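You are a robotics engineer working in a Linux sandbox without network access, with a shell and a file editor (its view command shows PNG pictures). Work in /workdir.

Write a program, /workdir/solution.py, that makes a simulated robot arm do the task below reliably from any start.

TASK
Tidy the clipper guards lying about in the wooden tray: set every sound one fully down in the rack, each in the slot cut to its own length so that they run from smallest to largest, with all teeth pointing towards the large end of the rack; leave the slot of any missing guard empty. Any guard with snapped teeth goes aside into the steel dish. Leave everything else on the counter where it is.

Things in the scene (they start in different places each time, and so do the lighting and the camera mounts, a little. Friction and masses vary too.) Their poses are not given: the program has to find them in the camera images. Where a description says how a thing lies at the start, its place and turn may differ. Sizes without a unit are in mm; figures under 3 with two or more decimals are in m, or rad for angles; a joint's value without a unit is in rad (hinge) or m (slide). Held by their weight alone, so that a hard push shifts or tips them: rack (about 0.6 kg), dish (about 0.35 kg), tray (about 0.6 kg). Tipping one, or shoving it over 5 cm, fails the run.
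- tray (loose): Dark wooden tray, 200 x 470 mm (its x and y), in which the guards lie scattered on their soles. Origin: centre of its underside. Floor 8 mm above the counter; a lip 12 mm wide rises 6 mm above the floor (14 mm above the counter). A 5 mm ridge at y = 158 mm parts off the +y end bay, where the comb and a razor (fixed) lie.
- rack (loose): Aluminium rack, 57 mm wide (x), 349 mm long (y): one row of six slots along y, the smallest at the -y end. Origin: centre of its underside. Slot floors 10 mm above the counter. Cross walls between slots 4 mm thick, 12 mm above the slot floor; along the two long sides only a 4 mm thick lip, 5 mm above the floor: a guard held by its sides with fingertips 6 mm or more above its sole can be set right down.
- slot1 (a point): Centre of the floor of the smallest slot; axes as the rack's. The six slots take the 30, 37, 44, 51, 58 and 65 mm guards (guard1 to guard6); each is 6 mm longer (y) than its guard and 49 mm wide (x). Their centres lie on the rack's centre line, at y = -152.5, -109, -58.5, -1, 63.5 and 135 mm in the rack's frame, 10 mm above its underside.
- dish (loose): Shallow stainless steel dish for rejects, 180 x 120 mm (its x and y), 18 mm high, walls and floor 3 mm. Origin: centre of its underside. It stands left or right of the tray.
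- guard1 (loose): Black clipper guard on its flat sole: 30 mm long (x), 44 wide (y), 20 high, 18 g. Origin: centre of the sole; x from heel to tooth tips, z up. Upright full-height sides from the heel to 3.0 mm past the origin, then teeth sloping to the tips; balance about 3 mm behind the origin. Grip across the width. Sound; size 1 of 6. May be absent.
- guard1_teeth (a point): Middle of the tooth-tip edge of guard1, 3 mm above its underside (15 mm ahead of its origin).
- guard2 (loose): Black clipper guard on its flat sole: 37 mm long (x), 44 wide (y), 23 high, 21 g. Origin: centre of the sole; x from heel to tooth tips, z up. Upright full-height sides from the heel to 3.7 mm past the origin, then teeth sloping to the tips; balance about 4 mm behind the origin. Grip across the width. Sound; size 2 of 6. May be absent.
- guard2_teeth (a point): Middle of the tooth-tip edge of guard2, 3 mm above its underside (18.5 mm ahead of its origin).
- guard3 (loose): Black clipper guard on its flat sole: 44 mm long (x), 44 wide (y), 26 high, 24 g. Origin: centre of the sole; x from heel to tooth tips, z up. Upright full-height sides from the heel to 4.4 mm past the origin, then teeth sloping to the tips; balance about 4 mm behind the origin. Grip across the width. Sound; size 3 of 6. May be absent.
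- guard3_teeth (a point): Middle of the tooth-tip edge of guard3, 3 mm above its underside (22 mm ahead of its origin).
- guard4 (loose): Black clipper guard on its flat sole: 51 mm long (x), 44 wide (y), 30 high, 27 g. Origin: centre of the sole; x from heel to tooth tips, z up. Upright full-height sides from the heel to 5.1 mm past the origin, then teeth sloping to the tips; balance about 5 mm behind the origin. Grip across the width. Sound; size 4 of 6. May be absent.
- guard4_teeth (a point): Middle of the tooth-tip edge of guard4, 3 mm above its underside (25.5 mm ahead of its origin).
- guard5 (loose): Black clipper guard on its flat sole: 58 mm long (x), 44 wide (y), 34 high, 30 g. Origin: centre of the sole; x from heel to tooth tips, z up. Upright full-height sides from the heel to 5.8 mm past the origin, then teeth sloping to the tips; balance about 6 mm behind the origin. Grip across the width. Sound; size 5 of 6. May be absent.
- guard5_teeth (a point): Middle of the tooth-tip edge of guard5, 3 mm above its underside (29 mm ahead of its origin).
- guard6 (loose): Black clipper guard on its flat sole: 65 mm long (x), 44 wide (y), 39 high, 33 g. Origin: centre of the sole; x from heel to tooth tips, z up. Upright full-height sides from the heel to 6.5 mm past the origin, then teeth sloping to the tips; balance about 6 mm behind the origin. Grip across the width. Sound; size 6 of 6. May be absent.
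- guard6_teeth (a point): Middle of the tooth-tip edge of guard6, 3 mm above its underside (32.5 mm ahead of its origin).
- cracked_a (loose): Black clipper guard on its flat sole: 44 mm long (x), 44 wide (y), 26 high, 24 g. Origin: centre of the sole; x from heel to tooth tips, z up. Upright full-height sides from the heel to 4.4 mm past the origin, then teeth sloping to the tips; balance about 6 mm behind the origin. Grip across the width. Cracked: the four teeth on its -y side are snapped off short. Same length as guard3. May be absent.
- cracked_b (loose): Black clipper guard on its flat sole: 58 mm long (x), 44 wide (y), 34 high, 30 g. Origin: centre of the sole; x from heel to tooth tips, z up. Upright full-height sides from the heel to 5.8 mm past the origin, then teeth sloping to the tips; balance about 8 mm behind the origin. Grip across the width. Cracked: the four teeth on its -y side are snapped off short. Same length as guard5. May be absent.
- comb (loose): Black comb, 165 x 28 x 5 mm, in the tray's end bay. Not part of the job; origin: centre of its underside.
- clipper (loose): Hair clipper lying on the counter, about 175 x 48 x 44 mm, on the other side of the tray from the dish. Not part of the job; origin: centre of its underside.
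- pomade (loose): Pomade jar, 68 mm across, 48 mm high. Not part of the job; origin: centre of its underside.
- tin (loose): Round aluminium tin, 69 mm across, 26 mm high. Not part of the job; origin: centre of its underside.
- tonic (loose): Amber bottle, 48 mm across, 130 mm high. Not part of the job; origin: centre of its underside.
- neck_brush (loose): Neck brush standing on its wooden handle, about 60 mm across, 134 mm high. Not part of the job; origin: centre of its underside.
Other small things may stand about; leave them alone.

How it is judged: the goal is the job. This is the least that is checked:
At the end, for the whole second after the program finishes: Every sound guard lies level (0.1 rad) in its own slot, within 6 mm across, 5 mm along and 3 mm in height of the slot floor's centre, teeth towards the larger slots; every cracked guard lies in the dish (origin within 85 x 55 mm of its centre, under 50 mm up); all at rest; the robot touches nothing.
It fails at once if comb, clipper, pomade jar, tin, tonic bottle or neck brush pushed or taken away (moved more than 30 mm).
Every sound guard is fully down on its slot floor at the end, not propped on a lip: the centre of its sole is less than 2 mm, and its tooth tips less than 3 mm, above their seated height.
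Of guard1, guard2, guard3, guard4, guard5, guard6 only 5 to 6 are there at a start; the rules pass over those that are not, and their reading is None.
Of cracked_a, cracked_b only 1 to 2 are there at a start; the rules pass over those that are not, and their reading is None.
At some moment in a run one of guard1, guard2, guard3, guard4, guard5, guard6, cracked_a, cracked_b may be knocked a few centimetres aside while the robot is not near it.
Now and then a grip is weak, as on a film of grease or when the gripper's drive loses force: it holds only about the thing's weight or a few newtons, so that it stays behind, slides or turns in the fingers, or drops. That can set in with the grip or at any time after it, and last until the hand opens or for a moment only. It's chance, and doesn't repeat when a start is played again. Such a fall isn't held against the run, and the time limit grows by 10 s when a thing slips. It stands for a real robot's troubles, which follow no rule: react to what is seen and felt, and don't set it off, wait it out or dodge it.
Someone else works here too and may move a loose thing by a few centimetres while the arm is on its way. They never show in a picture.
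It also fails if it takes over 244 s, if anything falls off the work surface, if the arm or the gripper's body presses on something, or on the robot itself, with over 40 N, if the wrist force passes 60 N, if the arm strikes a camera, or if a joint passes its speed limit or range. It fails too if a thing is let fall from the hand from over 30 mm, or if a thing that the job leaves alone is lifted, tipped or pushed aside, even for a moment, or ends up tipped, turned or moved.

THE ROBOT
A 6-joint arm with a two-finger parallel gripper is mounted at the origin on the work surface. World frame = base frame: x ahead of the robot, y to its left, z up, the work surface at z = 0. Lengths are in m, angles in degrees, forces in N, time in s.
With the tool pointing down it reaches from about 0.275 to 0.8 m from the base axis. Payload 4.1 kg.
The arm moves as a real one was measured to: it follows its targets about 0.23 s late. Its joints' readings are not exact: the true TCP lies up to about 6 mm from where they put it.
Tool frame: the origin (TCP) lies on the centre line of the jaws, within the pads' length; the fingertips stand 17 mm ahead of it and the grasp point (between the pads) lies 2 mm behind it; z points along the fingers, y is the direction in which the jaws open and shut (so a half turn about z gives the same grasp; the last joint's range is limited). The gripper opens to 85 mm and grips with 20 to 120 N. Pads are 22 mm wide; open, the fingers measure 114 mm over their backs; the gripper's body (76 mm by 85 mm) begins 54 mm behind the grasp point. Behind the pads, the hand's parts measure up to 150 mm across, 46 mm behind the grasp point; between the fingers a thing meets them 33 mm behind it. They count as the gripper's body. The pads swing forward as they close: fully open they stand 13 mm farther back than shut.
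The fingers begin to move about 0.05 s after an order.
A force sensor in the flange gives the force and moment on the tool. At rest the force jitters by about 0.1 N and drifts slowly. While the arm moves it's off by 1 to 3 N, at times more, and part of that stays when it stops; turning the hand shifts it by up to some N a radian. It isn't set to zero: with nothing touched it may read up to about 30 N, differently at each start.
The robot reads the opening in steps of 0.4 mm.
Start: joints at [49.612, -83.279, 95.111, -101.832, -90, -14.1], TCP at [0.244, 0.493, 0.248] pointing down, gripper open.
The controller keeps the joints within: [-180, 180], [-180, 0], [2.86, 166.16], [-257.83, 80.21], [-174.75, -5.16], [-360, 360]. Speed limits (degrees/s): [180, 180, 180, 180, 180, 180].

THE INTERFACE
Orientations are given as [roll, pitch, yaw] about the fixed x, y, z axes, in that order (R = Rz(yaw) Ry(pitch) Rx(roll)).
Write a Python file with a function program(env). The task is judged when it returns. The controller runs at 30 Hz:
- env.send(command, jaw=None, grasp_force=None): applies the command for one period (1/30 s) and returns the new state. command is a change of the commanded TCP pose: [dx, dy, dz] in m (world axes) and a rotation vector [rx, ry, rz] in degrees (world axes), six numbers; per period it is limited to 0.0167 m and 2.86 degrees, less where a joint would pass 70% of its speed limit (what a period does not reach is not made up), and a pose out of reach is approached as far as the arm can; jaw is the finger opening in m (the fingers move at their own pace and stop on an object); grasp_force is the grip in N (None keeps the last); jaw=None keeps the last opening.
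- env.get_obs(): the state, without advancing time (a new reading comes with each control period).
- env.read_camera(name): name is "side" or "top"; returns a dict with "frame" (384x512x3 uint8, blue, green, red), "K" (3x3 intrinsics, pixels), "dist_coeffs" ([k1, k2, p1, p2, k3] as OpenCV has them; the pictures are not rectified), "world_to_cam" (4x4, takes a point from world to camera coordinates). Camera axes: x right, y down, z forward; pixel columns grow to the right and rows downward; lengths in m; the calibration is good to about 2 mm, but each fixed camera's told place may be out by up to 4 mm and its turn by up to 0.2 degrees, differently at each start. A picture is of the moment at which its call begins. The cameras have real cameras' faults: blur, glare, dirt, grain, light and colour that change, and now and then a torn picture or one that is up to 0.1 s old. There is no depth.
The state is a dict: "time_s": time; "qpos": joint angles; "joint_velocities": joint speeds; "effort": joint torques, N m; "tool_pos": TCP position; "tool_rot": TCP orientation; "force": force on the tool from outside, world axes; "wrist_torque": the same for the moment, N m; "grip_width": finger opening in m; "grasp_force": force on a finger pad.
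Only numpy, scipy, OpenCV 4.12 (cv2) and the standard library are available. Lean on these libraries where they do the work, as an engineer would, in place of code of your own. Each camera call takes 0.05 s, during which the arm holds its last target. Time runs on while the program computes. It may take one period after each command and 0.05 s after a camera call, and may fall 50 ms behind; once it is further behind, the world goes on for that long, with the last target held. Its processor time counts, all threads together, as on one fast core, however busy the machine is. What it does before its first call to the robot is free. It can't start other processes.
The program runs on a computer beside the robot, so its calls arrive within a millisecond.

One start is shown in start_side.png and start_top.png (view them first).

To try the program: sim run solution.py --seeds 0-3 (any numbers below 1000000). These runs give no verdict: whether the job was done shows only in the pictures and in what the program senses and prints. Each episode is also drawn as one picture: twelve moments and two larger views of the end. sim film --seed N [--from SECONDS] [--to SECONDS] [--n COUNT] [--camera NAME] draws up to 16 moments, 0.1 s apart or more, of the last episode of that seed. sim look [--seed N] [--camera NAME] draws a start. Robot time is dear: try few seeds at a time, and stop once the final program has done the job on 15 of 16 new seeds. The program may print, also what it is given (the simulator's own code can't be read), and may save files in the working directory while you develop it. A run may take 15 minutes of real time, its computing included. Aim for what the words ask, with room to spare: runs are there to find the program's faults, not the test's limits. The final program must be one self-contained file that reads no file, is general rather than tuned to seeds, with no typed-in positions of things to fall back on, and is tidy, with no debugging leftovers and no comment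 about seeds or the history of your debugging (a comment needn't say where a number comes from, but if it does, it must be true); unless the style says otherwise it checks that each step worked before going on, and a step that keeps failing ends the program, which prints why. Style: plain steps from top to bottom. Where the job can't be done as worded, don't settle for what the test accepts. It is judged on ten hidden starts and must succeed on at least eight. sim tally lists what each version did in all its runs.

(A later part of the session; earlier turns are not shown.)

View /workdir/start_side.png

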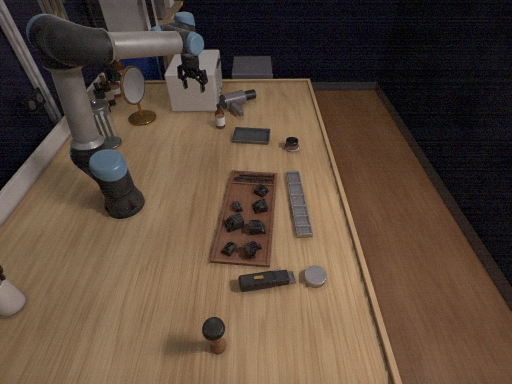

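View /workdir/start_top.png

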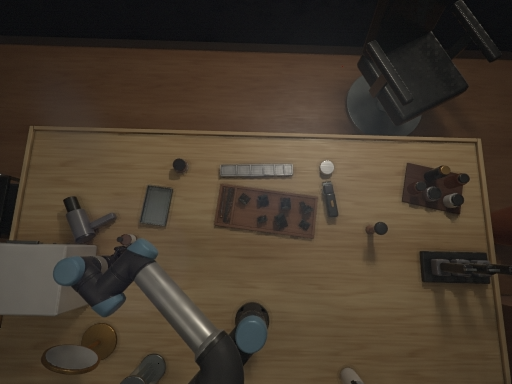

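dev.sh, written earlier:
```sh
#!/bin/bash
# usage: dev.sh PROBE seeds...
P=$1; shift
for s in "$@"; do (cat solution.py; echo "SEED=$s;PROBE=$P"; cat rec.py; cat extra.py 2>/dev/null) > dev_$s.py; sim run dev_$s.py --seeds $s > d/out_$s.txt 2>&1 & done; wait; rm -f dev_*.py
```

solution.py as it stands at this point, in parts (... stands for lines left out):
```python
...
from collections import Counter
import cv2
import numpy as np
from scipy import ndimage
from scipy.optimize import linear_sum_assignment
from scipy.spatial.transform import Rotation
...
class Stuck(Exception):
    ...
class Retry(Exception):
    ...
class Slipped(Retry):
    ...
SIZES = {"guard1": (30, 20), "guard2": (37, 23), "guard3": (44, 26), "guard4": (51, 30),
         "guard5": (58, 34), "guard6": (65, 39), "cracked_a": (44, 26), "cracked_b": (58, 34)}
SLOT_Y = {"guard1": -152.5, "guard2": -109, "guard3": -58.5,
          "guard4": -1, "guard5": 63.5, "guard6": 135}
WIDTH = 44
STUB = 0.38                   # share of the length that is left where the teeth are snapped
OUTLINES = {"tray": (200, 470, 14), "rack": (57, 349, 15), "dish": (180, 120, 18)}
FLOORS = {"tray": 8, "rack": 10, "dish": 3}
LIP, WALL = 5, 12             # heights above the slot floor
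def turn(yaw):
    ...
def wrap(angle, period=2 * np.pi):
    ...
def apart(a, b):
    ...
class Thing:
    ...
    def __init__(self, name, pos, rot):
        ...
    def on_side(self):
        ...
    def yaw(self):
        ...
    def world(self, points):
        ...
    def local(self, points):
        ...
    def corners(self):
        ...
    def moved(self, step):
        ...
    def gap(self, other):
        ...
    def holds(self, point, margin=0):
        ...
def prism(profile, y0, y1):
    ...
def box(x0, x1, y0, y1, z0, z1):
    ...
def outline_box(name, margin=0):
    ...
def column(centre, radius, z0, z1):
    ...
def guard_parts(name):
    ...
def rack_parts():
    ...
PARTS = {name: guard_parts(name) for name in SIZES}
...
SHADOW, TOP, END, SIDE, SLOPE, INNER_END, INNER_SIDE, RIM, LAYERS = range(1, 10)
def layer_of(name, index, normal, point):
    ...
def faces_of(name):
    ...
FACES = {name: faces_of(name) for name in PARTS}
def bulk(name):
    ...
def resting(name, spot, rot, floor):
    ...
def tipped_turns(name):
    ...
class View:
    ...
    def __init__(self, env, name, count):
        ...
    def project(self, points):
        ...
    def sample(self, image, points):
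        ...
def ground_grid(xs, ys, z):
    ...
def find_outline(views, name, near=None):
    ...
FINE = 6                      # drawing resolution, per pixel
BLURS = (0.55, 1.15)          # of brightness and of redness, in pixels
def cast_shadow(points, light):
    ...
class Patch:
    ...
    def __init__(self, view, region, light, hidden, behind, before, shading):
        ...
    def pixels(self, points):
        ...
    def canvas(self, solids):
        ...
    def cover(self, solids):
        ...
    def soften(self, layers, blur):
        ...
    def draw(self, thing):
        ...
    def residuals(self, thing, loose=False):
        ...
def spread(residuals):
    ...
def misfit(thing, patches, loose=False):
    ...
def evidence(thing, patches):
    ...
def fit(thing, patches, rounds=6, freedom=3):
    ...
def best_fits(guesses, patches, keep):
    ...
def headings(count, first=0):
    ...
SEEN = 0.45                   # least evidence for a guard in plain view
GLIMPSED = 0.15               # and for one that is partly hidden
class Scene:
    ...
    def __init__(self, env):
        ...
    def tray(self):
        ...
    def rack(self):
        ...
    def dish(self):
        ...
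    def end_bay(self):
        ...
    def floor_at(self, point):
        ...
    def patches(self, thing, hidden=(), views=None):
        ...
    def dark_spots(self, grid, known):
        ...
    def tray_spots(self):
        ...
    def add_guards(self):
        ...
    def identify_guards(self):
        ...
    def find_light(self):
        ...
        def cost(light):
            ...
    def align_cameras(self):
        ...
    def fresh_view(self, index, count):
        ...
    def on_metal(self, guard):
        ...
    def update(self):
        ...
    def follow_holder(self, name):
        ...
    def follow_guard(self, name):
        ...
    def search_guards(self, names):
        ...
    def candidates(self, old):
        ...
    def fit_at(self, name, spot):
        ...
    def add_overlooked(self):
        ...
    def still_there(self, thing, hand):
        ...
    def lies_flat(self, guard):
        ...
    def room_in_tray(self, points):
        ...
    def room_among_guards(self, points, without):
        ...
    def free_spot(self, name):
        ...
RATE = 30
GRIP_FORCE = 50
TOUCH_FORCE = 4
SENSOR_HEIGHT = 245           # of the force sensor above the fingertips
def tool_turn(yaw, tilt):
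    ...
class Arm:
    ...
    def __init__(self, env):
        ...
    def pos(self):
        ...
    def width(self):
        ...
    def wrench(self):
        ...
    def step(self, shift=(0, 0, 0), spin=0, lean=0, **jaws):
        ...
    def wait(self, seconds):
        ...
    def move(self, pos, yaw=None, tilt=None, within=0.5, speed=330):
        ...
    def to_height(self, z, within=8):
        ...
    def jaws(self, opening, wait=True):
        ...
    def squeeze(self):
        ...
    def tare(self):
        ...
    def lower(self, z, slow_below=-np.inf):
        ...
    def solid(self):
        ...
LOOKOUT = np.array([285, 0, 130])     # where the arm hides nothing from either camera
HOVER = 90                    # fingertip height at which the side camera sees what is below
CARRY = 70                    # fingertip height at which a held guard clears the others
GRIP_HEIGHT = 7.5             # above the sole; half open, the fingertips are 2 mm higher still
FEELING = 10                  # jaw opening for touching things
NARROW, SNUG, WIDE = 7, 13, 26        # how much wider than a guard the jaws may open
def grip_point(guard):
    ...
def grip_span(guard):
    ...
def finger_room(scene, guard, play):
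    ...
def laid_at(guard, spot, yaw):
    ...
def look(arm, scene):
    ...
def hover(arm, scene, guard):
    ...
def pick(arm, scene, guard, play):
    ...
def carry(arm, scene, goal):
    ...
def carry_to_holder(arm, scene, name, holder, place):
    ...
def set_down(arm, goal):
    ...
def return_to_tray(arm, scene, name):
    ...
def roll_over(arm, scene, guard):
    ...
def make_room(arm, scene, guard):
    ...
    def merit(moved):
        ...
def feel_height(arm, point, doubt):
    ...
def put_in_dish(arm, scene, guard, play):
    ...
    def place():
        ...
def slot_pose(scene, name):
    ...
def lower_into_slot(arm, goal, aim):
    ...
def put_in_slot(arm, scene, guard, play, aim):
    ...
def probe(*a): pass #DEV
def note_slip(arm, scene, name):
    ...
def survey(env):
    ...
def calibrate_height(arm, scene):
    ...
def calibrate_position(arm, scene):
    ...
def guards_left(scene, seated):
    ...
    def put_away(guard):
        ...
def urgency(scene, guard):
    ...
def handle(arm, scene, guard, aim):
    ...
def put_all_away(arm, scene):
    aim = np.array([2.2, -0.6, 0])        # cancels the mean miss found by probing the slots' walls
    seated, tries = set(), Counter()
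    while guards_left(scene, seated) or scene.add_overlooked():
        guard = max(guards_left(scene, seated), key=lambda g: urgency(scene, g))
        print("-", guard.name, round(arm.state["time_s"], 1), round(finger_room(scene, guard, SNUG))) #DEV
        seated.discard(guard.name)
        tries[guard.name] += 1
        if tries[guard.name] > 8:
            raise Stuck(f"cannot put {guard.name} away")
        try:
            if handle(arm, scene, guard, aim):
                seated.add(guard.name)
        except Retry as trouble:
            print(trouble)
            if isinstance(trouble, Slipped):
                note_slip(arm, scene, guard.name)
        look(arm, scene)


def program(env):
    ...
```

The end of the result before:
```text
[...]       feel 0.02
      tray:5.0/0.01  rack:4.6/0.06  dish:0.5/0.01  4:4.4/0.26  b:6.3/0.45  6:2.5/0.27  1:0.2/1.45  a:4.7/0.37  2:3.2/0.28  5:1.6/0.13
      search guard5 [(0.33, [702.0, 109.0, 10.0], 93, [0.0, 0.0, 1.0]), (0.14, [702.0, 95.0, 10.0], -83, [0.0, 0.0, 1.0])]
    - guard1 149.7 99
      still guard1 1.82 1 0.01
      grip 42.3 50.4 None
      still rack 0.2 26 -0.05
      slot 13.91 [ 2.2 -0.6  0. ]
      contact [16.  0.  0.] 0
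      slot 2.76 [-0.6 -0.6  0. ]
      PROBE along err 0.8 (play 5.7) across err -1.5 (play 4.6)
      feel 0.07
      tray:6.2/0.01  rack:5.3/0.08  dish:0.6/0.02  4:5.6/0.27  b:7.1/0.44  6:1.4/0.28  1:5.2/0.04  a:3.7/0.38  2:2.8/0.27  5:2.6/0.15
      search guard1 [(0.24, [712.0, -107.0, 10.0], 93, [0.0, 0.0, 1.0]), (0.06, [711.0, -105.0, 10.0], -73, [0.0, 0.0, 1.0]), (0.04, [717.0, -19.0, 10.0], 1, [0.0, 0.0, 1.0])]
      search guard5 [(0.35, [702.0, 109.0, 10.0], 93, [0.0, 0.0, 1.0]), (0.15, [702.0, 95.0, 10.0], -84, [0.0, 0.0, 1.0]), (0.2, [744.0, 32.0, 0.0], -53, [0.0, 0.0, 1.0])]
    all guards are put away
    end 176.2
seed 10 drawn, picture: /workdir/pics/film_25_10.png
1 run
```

```bash
cd /workdir; sed -i 's/aim = np.array(\[2.2, -0.6, 0\])  /aim = np.array([1.0, 0, 0])     /' solution.py
cat > extra.py <<'E'
_step=Arm.step; _rng=np.random.default_rng(SEED); _st={'n':None,'count':0}
def _s(self,*a,**k):
    if self.held_width and self.pos[2]>64 and _st['count']<8:
        if _st['n'] is None: _st['count']+=1; _st['n']=int(_rng.integers(12,45)) if _st['count'] in (2,4,6,8) else -1
        _st['n']-=1
        if _st['n']==0:
            print('FORCED DROP',self.pos.round(),round(self.state['time_s'],1))
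            _step(self,*a,jaw=.047)
            for i in range(7): _step(self,*a)
            k={'jaw':0}
    elif not self.held_width: _st['n']=None
    _step(self,*a,**k)
Arm.step=_s
E
./dev.sh 0 5 8; cat d/out_{5,8}.txt | cut -c1-420
```

```text
seed 5: ran (198.56 s, 14.21 s of it while the program computed)
  peaks (forces smoothed over 0.04 s; joint_speed as a share of its limit): {'wrist_N': 16.5, 'joint_speed': 0.57}; upsets: ['guard6 knocked at 50.3 s']
  printed:
    found cracked_a, guard1, guard2, guard3, guard4, guard5, guard6
      still rack 1.05 8 0.26
      floor 2.07
      still rack 1.02 8 0.16
      still guard2 0.86 2 -0.01
      grip 42.7 50.6 None
      down 0.68
      tray:0.5/0.00  rack:0.4/0.01  dish:0.1/0.00  4:0.3/1.05  6:0.2/0.97  5:0.7/0.95  a:0.1/1.32  2:5.5/1.21  3:0.4/1.14  1:0.2/1.49
      calib guard2 True [-3.   1.5  0. ] -0.7
    - guard6 26.0 19
      still guard6 0.95 2 -0.01
      grip 43.1 53.3 None
    FORCED DROP [569. 197.  71.] 33.0
    the guard slipped out of the fingers
      tray:0.6/-0.00  rack:0.4/0.00  dish:0.2/0.00  4:0.2/1.06  6:3.3/0.22  5:1.6/1.05  a:0.1/1.31  2:0.7/1.18  3:0.4/1.20  1:0.2/1.49
      search guard6 [(0.23, [660.0, 188.0, 0.0], -89, [0.0, 0.0, 1.0]), (0.85, [623.0, 195.0, 0.0], 120, [0.0, 0.0, 1.0]), (-0.1, [707.0, 161.0, 10.0], 82, [0.0, 0.0, 1.0]), (-0.34, [715.0, 232.0, 10.0], 77, [0.0, 0.0, 1.0])]
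    - guard6 35.5 56
      still guard6 0.65 1 0.0
      grip 43.5 52.3 None
      down -0.99
      tray:0.6/0.00  rack:0.5/0.01  dish:0.1/0.00  4:0.2/1.08  5:3.1/0.83  a:0.1/1.31  2:0.1/1.18  3:0.3/1.12  1:0.1/1.49  6:4.2/1.08
    - guard5 48.8 21
      still guard5 0.53 7 -0.11
      grip 43.1 50.7 None
    FORCED DROP [618. 114.  71.] 55.9
    the guard slipped out of the fingers
      tray:0.7/0.00  rack:1.0/0.01  dish:0.2/0.00  4:0.2/1.07  5:11.4/0.13  a:0.1/1.32  2:0.1/1.16  3:0.7/0.77  1:0.7/1.09  6:15.4/0.58
      search guard5 [(0.13, [703.0, 113.0, 10.0], 82, [0.0, 0.0, 1.0]), (0.95, [640.0, 114.0, 0.0], 79, [0.0, 0.0, 1.0]), (0.08, [702.0, 78.0, 10.0], -95, [0.0, 0.0, 1.0]), (-0.08, [709.0, 169.0, 10.0], 82, [0.0, 0.0, 1.0])]
      search guard3 [(0.72, [519.0, 221.0, 8.0], 38, [0.0, 0.0, 1.0]), (0.25, [453.0, 170.0, 8.0], -103, [0.0, 0.0, 1.0]), (0.66, [519.0, 221.0, 8.0], 36, [0.0, 0.0, 1.0])]
      search guard6 [(0.58, [442.0, 204.0, 8.0], -174, [0.0, 0.0, 1.0]), (1.04, [451.0, 166.0, 8.0], 175, [0.0, 0.0, 1.0]), (0.45, [520.0, 206.0, 8.0], -49, [0.0, 0.0, 1.0])]
    - guard5 58.5 49
      still guard5 0.93 6 0.06
      grip 43.1 53.0 None
      down None
      tray:0.5/0.00  rack:0.5/0.01  dish:0.2/0.00  4:0.1/1.07  a:0.2/1.34  2:0.6/1.15  1:0.6/1.50  6:0.4/1.08  5:1.8/1.17  3:0.6/1.08
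    - guard6 72.9 17
      still guard6 0.83 2 -0.0
      grip 43.1 53.2 None
    FORCED DROP [469. 166.  70.] 79.1
    the guard slipped out of the fingers
      tray:0.8/0.00  rack:0.5/0.01  dish:0.2/0.00  4:0.3/1.04  a:0.2/1.27  2:0.2/1.11  1:4.4/0.74  6:7.5/0.27  5:1.8/0.58  3:2.5/0.97
      search guard1 [(0.6, [528.0, 119.0, 8.0], 15, [0.0, 0.0, 1.0]), (0.17, [475.0, 163.0, 8.0], 96, [0.0, 0.0, 1.0]), (0.29, [460.0, 85.0, 8.0], 108, [0.0, 0.0, 1.0])]
      search guard6 [(0.21, [519.0, 163.0, 8.0], 141, [0.0, 0.0, 1.0]), (0.45, [475.0, 153.0, 8.0], -177, [0.0, 0.0, 1.0]), (0.43, [478.0, 83.0, 8.0], 11, [0.0, 0.0, 1.0])]
      search guard5 [(0.59, [463.0, 82.0, 8.0], 9, [0.0, 0.0, 1.0]), (0.43, [474.0, 154.0, 8.0], -175, [0.0, 0.0, 1.0]), (0.71, [463.0, 82.0, 8.0], 8, [0.0, 0.0, 1.0])]
    - guard4 81.1 21
      still guard4 0.97 1 0.0
      grip 43.1 53.1 None
      still rack 0.79 7 0.07
      slot 1.95 [1. 0. 0.]
      feel -0.27
      tray:0.8/0.00  rack:0.5/0.01  dish:0.2/0.00  4:1.6/0.38  a:0.2/1.31  2:0.3/1.13  3:1.4/1.17  5:0.2/1.10  1:0.3/1.41  6:0.2/1.11
    - cracked_a 98.4 16
      still cracked_a 1.04 2 0.03
      grip 42.7 52.5 None
      still dish 0.94 2 0.02
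      down 0.66
      tray:0.9/0.00  rack:0.5/0.01  dish:0.2/0.00  4:2.2/0.37  a:0.3/0.75  2:0.2/1.13  3:0.4/1.18  5:0.1/1.10  1:0.1/1.40  6:0.5/1.12
    - guard3 111.2 20
      still guard3 1.22 2 -0.03
      grip 42.7 52.8 None
      still rack 0.69 21 0.14
      slot 1.7 [1. 0. 0.]
      feel -0.32
      tray:0.9/0.00  rack:0.5/0.02  dish:0.2/0.00  4:3.2/0.39  a:0.3/0.75  2:0.2/1.16  3:1.7/0.39  5:0.2/1.10  1:0.2/1.42  6:1.2/1.21
    - guard2 127.6 22
      still guard2 0.8 4 0.02
      grip 42.7 51.2 None
    the guard slipped out of the fingers
      tray:0.8/0.00  rack:0.5/0.01  dish:0.2/0.00  4:3.3/0.41  a:0.4/0.78  2:0.7/1.12  3:2.0/0.41  5:0.1/1.09  1:0.3/1.42  6:0.6/1.20
    - guard2 133.8 21
      still guard2 0.77 2 -0.02
      grip 42.7 51.1 None
      still rack 0.43 6 0.01
      slot 2.42 [1. 0. 0.]
      feel -0.36
      tray:0.8/0.00  rack:0.6/0.02  dish:0.2/0.00  4:3.2/0.40  a:0.6/0.75  2:3.5/0.36  3:0.7/0.23  5:0.3/1.07  1:0.1/1.42  6:0.3/1.17
    - guard5 148.9 6
      still guard5 0.95 2 -0.02
      grip 43.1 53.4 None
      still rack 0.68 10 0.13
      slot 2.73 [1. 0. 0.]
      feel -0.1
      tray:1.0/0.00  rack:0.7/0.02  dish:0.2/0.00  4:3.4/0.21  a:0.2/0.79  2:3.3/0.37  3:0.5/0.24  5:0.5/0.48  1:0.6/1.30  6:0.9/1.14
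    - guard6 164.7 17
      still guard6 1.09 4 -0.04
      grip 43.1 53.2 None
      still rack 0.66 5 0.02
      slot 2.77 [1. 0. 0.]
      feel 0.02
      tray:0.8/0.00  rack:1.6/0.02  dish:0.2/0.00  4:2.0/0.18  a:0.4/0.77  2:3.2/0.35  3:0.6/0.23  5:1.6/0.24  1:1.4/1.46  6:2.8/0.30
    - guard1 180.9 99
      still guard1 1.26 3 0.02
      grip 42.3 50.7 None
      still rack 0.06 39 -0.03
      slot 1.97 [1. 0. 0.]
      feel -0.34
      tray:0.8/0.00  rack:1.9/0.03  dish:0.2/0.00  4:1.8/0.18  a:0.4/0.76  2:2.9/0.15  3:0.7/0.22  5:2.0/0.23  1:4.7/0.08  6:2.8/0.30
      search guard1 [(0.28, [694.0, -91.0, 10.0], 86, [0.0, 0.0, 1.0]), (0.07, [694.0, -87.0, 10.0], 89, [0.0, 0.0, 1.0])]
    all guards are put away
    end 197.1
seed 5 drawn, picture: /workdir/pics/film_26_5.png
1 run
seed 8: ran (103.27 s, 13.92 s of it while the program computed)
  peaks (forces smoothed over 0.04 s; joint_speed as a share of its limit): {'wrist_N': 34.03, 'joint_speed': 0.55}; upsets: ['rack was moved 16 mm at 8.3 s', 'cracked_a knocked at 14.0 s']
  printed:
    found cracked_a, cracked_b, guard1, guard2, guard3, guard4, guard5, guard6
      still rack 0.62 15 -0.76
      tray:2.1/0.01  rack:16.1/0.83the rack has moved
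      dish:0.1/-0.00  6:0.1/1.31  5:0.2/1.24  3:0.1/1.45  b:0.2/1.13  a:0.1/1.20  4:0.4/1.05  1:0.2/1.51  2:0.3/1.23
      still rack 1.32 8 0.29
      floor 1.9
      still rack 1.33 10 0.18
      still guard2 1.5 0 0.01
      grip 42.7 50.8 None
      down 0.67
      tray:2.4/0.01  rack:0.7/0.03  dish:0.1/0.00  6:15.0/0.45  5:0.2/1.12  3:0.5/1.45  b:0.5/1.14  a:14.4/0.11  4:0.3/1.06  1:0.2/1.39  2:3.7/1.41
      search guard6 [(0.45, [556.0, -51.0, 8.0], -153, [0.0, 0.0, 1.0]), (0.43, [555.0, -51.0, 8.0], -154, [0.0, 0.0, 1.0])]
      search cracked_a [(0.12, [572.0, -146.0, 8.0], 159, [0.0, 0.0, 1.0]), (0.19, [559.0, -75.0, 8.0], -149, [0.0, 0.0, 1.0])]
      search cracked_a [(0.12, [572.0, -146.0, 8.0], 158, [0.0, 0.0, 1.0]), (1.15, [568.0, -100.0, 8.0], -169, [0.0, 0.0, 1.0])]
      calib guard2 True [-2.4 -0.9  0. ] -0.3
    - guard5 31.4 20
      still guard5 1.44 1 -0.01
      grip 43.1 53.2 None
    FORCED DROP [636.  72.  70.] 40.3
    the guard slipped out of the fingers
      tray:0.8/0.00  rack:1.0/0.02  dish:0.1/-0.00  5:5.4/0.06  3:0.2/1.50  b:0.1/1.13  4:0.3/1.02  1:0.1/1.48  2:0.1/1.42  6:0.9/1.10  a:0.2/1.14
      search guard5 [(0.27, [691.0, 89.0, 10.0], -84, [0.0, 0.0, 1.0]), (1.07, [635.0, 116.0, 21.0], 146, [0.0, -1.0, 0.0]), (-0.23, [720.0, 159.0, 10.0], -2, [0.0, 0.0, 1.0]), (-0.3, [717.0, 5.0, 10.0], -6, [0.0, 0.0, 1.0])]
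    - guard5 42.9 49
      still guard5 1.0 4 0.17
      grip 33.6 50.7 None
      down 2.86
      tray:13.0/0.14  rack:0.7/0.03  dish:0.1/-0.00  3:7.9/1.35  b:9.2/1.11  4:7.8/1.23  1:8.3/1.32  2:6.5/1.41  6:10.4/0.98  a:9.2/1.34  5:2.4/1.02
      search guard1 [(1.28, [476.0, -61.0, 8.0], 38, [0.0, 0.0, 1.0]), (0.28, [550.0, -54.0, 8.0], -145, [0.0, 0.0, 1.0]), (1.21, [476.0, -61.0, 8.0], 37, [0.0, 0.0, 1.0])]
      search guard6 [(1.16, [561.0, -45.0, 8.0], -152, [0.0, 0.0, 1.0]), (1.12, [561.0, -45.0, 8.0], -152, [0.0, 0.0, 1.0]), (0.67, [455.0, -62.0, 40.0], -174, [1.0, 0.0, 0.0])]
    - cracked_b 55.5 21
      still cracked_b 1.06 4 -0.02
      grip 43.1 52.8 None
    FORCED DROP [ 461. -216.   70.] 63.8
    the guard slipped out of the fingers
      tray:16.4/0.09  rack:0.7/0.03  dish:0.2/-0.00  3:0.2/1.36  b:8.3/-0.25  4:0.6/1.16  2:0.6/1.44  a:0.2/1.23  5:0.3/1.14  1:0.4/1.45  6:0.3/1.09
      search cracked_b [(-0.05, [458.0, -325.0, 3.0], -4, [0.0, 0.0, 1.0]), (1.19, [472.0, -259.0, 0.0], -2, [0.0, 0.0, 1.0])]
    - cracked_b 66.0 99
      still cracked_b 1.52 4 0.24
      grip 43.5 51.2 None
      still dish 1.21 2 0.02
      down 0.78
      tray:13.0/0.15  rack:0.7/0.03  dish:0.1/-0.00  3:0.2/1.35  4:0.8/1.16  2:0.5/1.44  a:0.2/1.19  5:0.2/1.13  1:0.3/1.44  6:0.1/1.09  b:3.5/0.87
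    - guard4 78.7 38
      still guard4 1.06 1 0.03
      grip 43.1 53.2 None
    FORCED DROP [594. 112.  70.] 85.1
    the guard slipped out of the fingers
      tray:12.5/0.13  rack:0.7/0.01  dish:0.1/0.00  3:0.3/1.36  4:15.7/0.10  2:0.1/1.49  a:0.2/1.19  5:0.3/1.15  1:0.4/1.44  6:0.2/1.09  b:3.5/0.86
      search guard4 [(0.1, [662.0, 60.0, 0.0], 112, [0.0, 0.0, 1.0]), (1.04, [640.0, 114.0, 21.0], -79, [0.0, 1.0, 0.0]), (-0.25, [718.0, 10.0, 10.0], -5, [0.0, 0.0, 1.0])]
    - guard4 87.7 65
      still guard4 1.0 0 -0.0
      grip 32.0 54.8 None
      down 9.22
      tray:13.0/0.05stopped: cannot see the rack
    end 101.9
seed 8 drawn, picture: /workdir/pics/film_27_8.png
1 run
```

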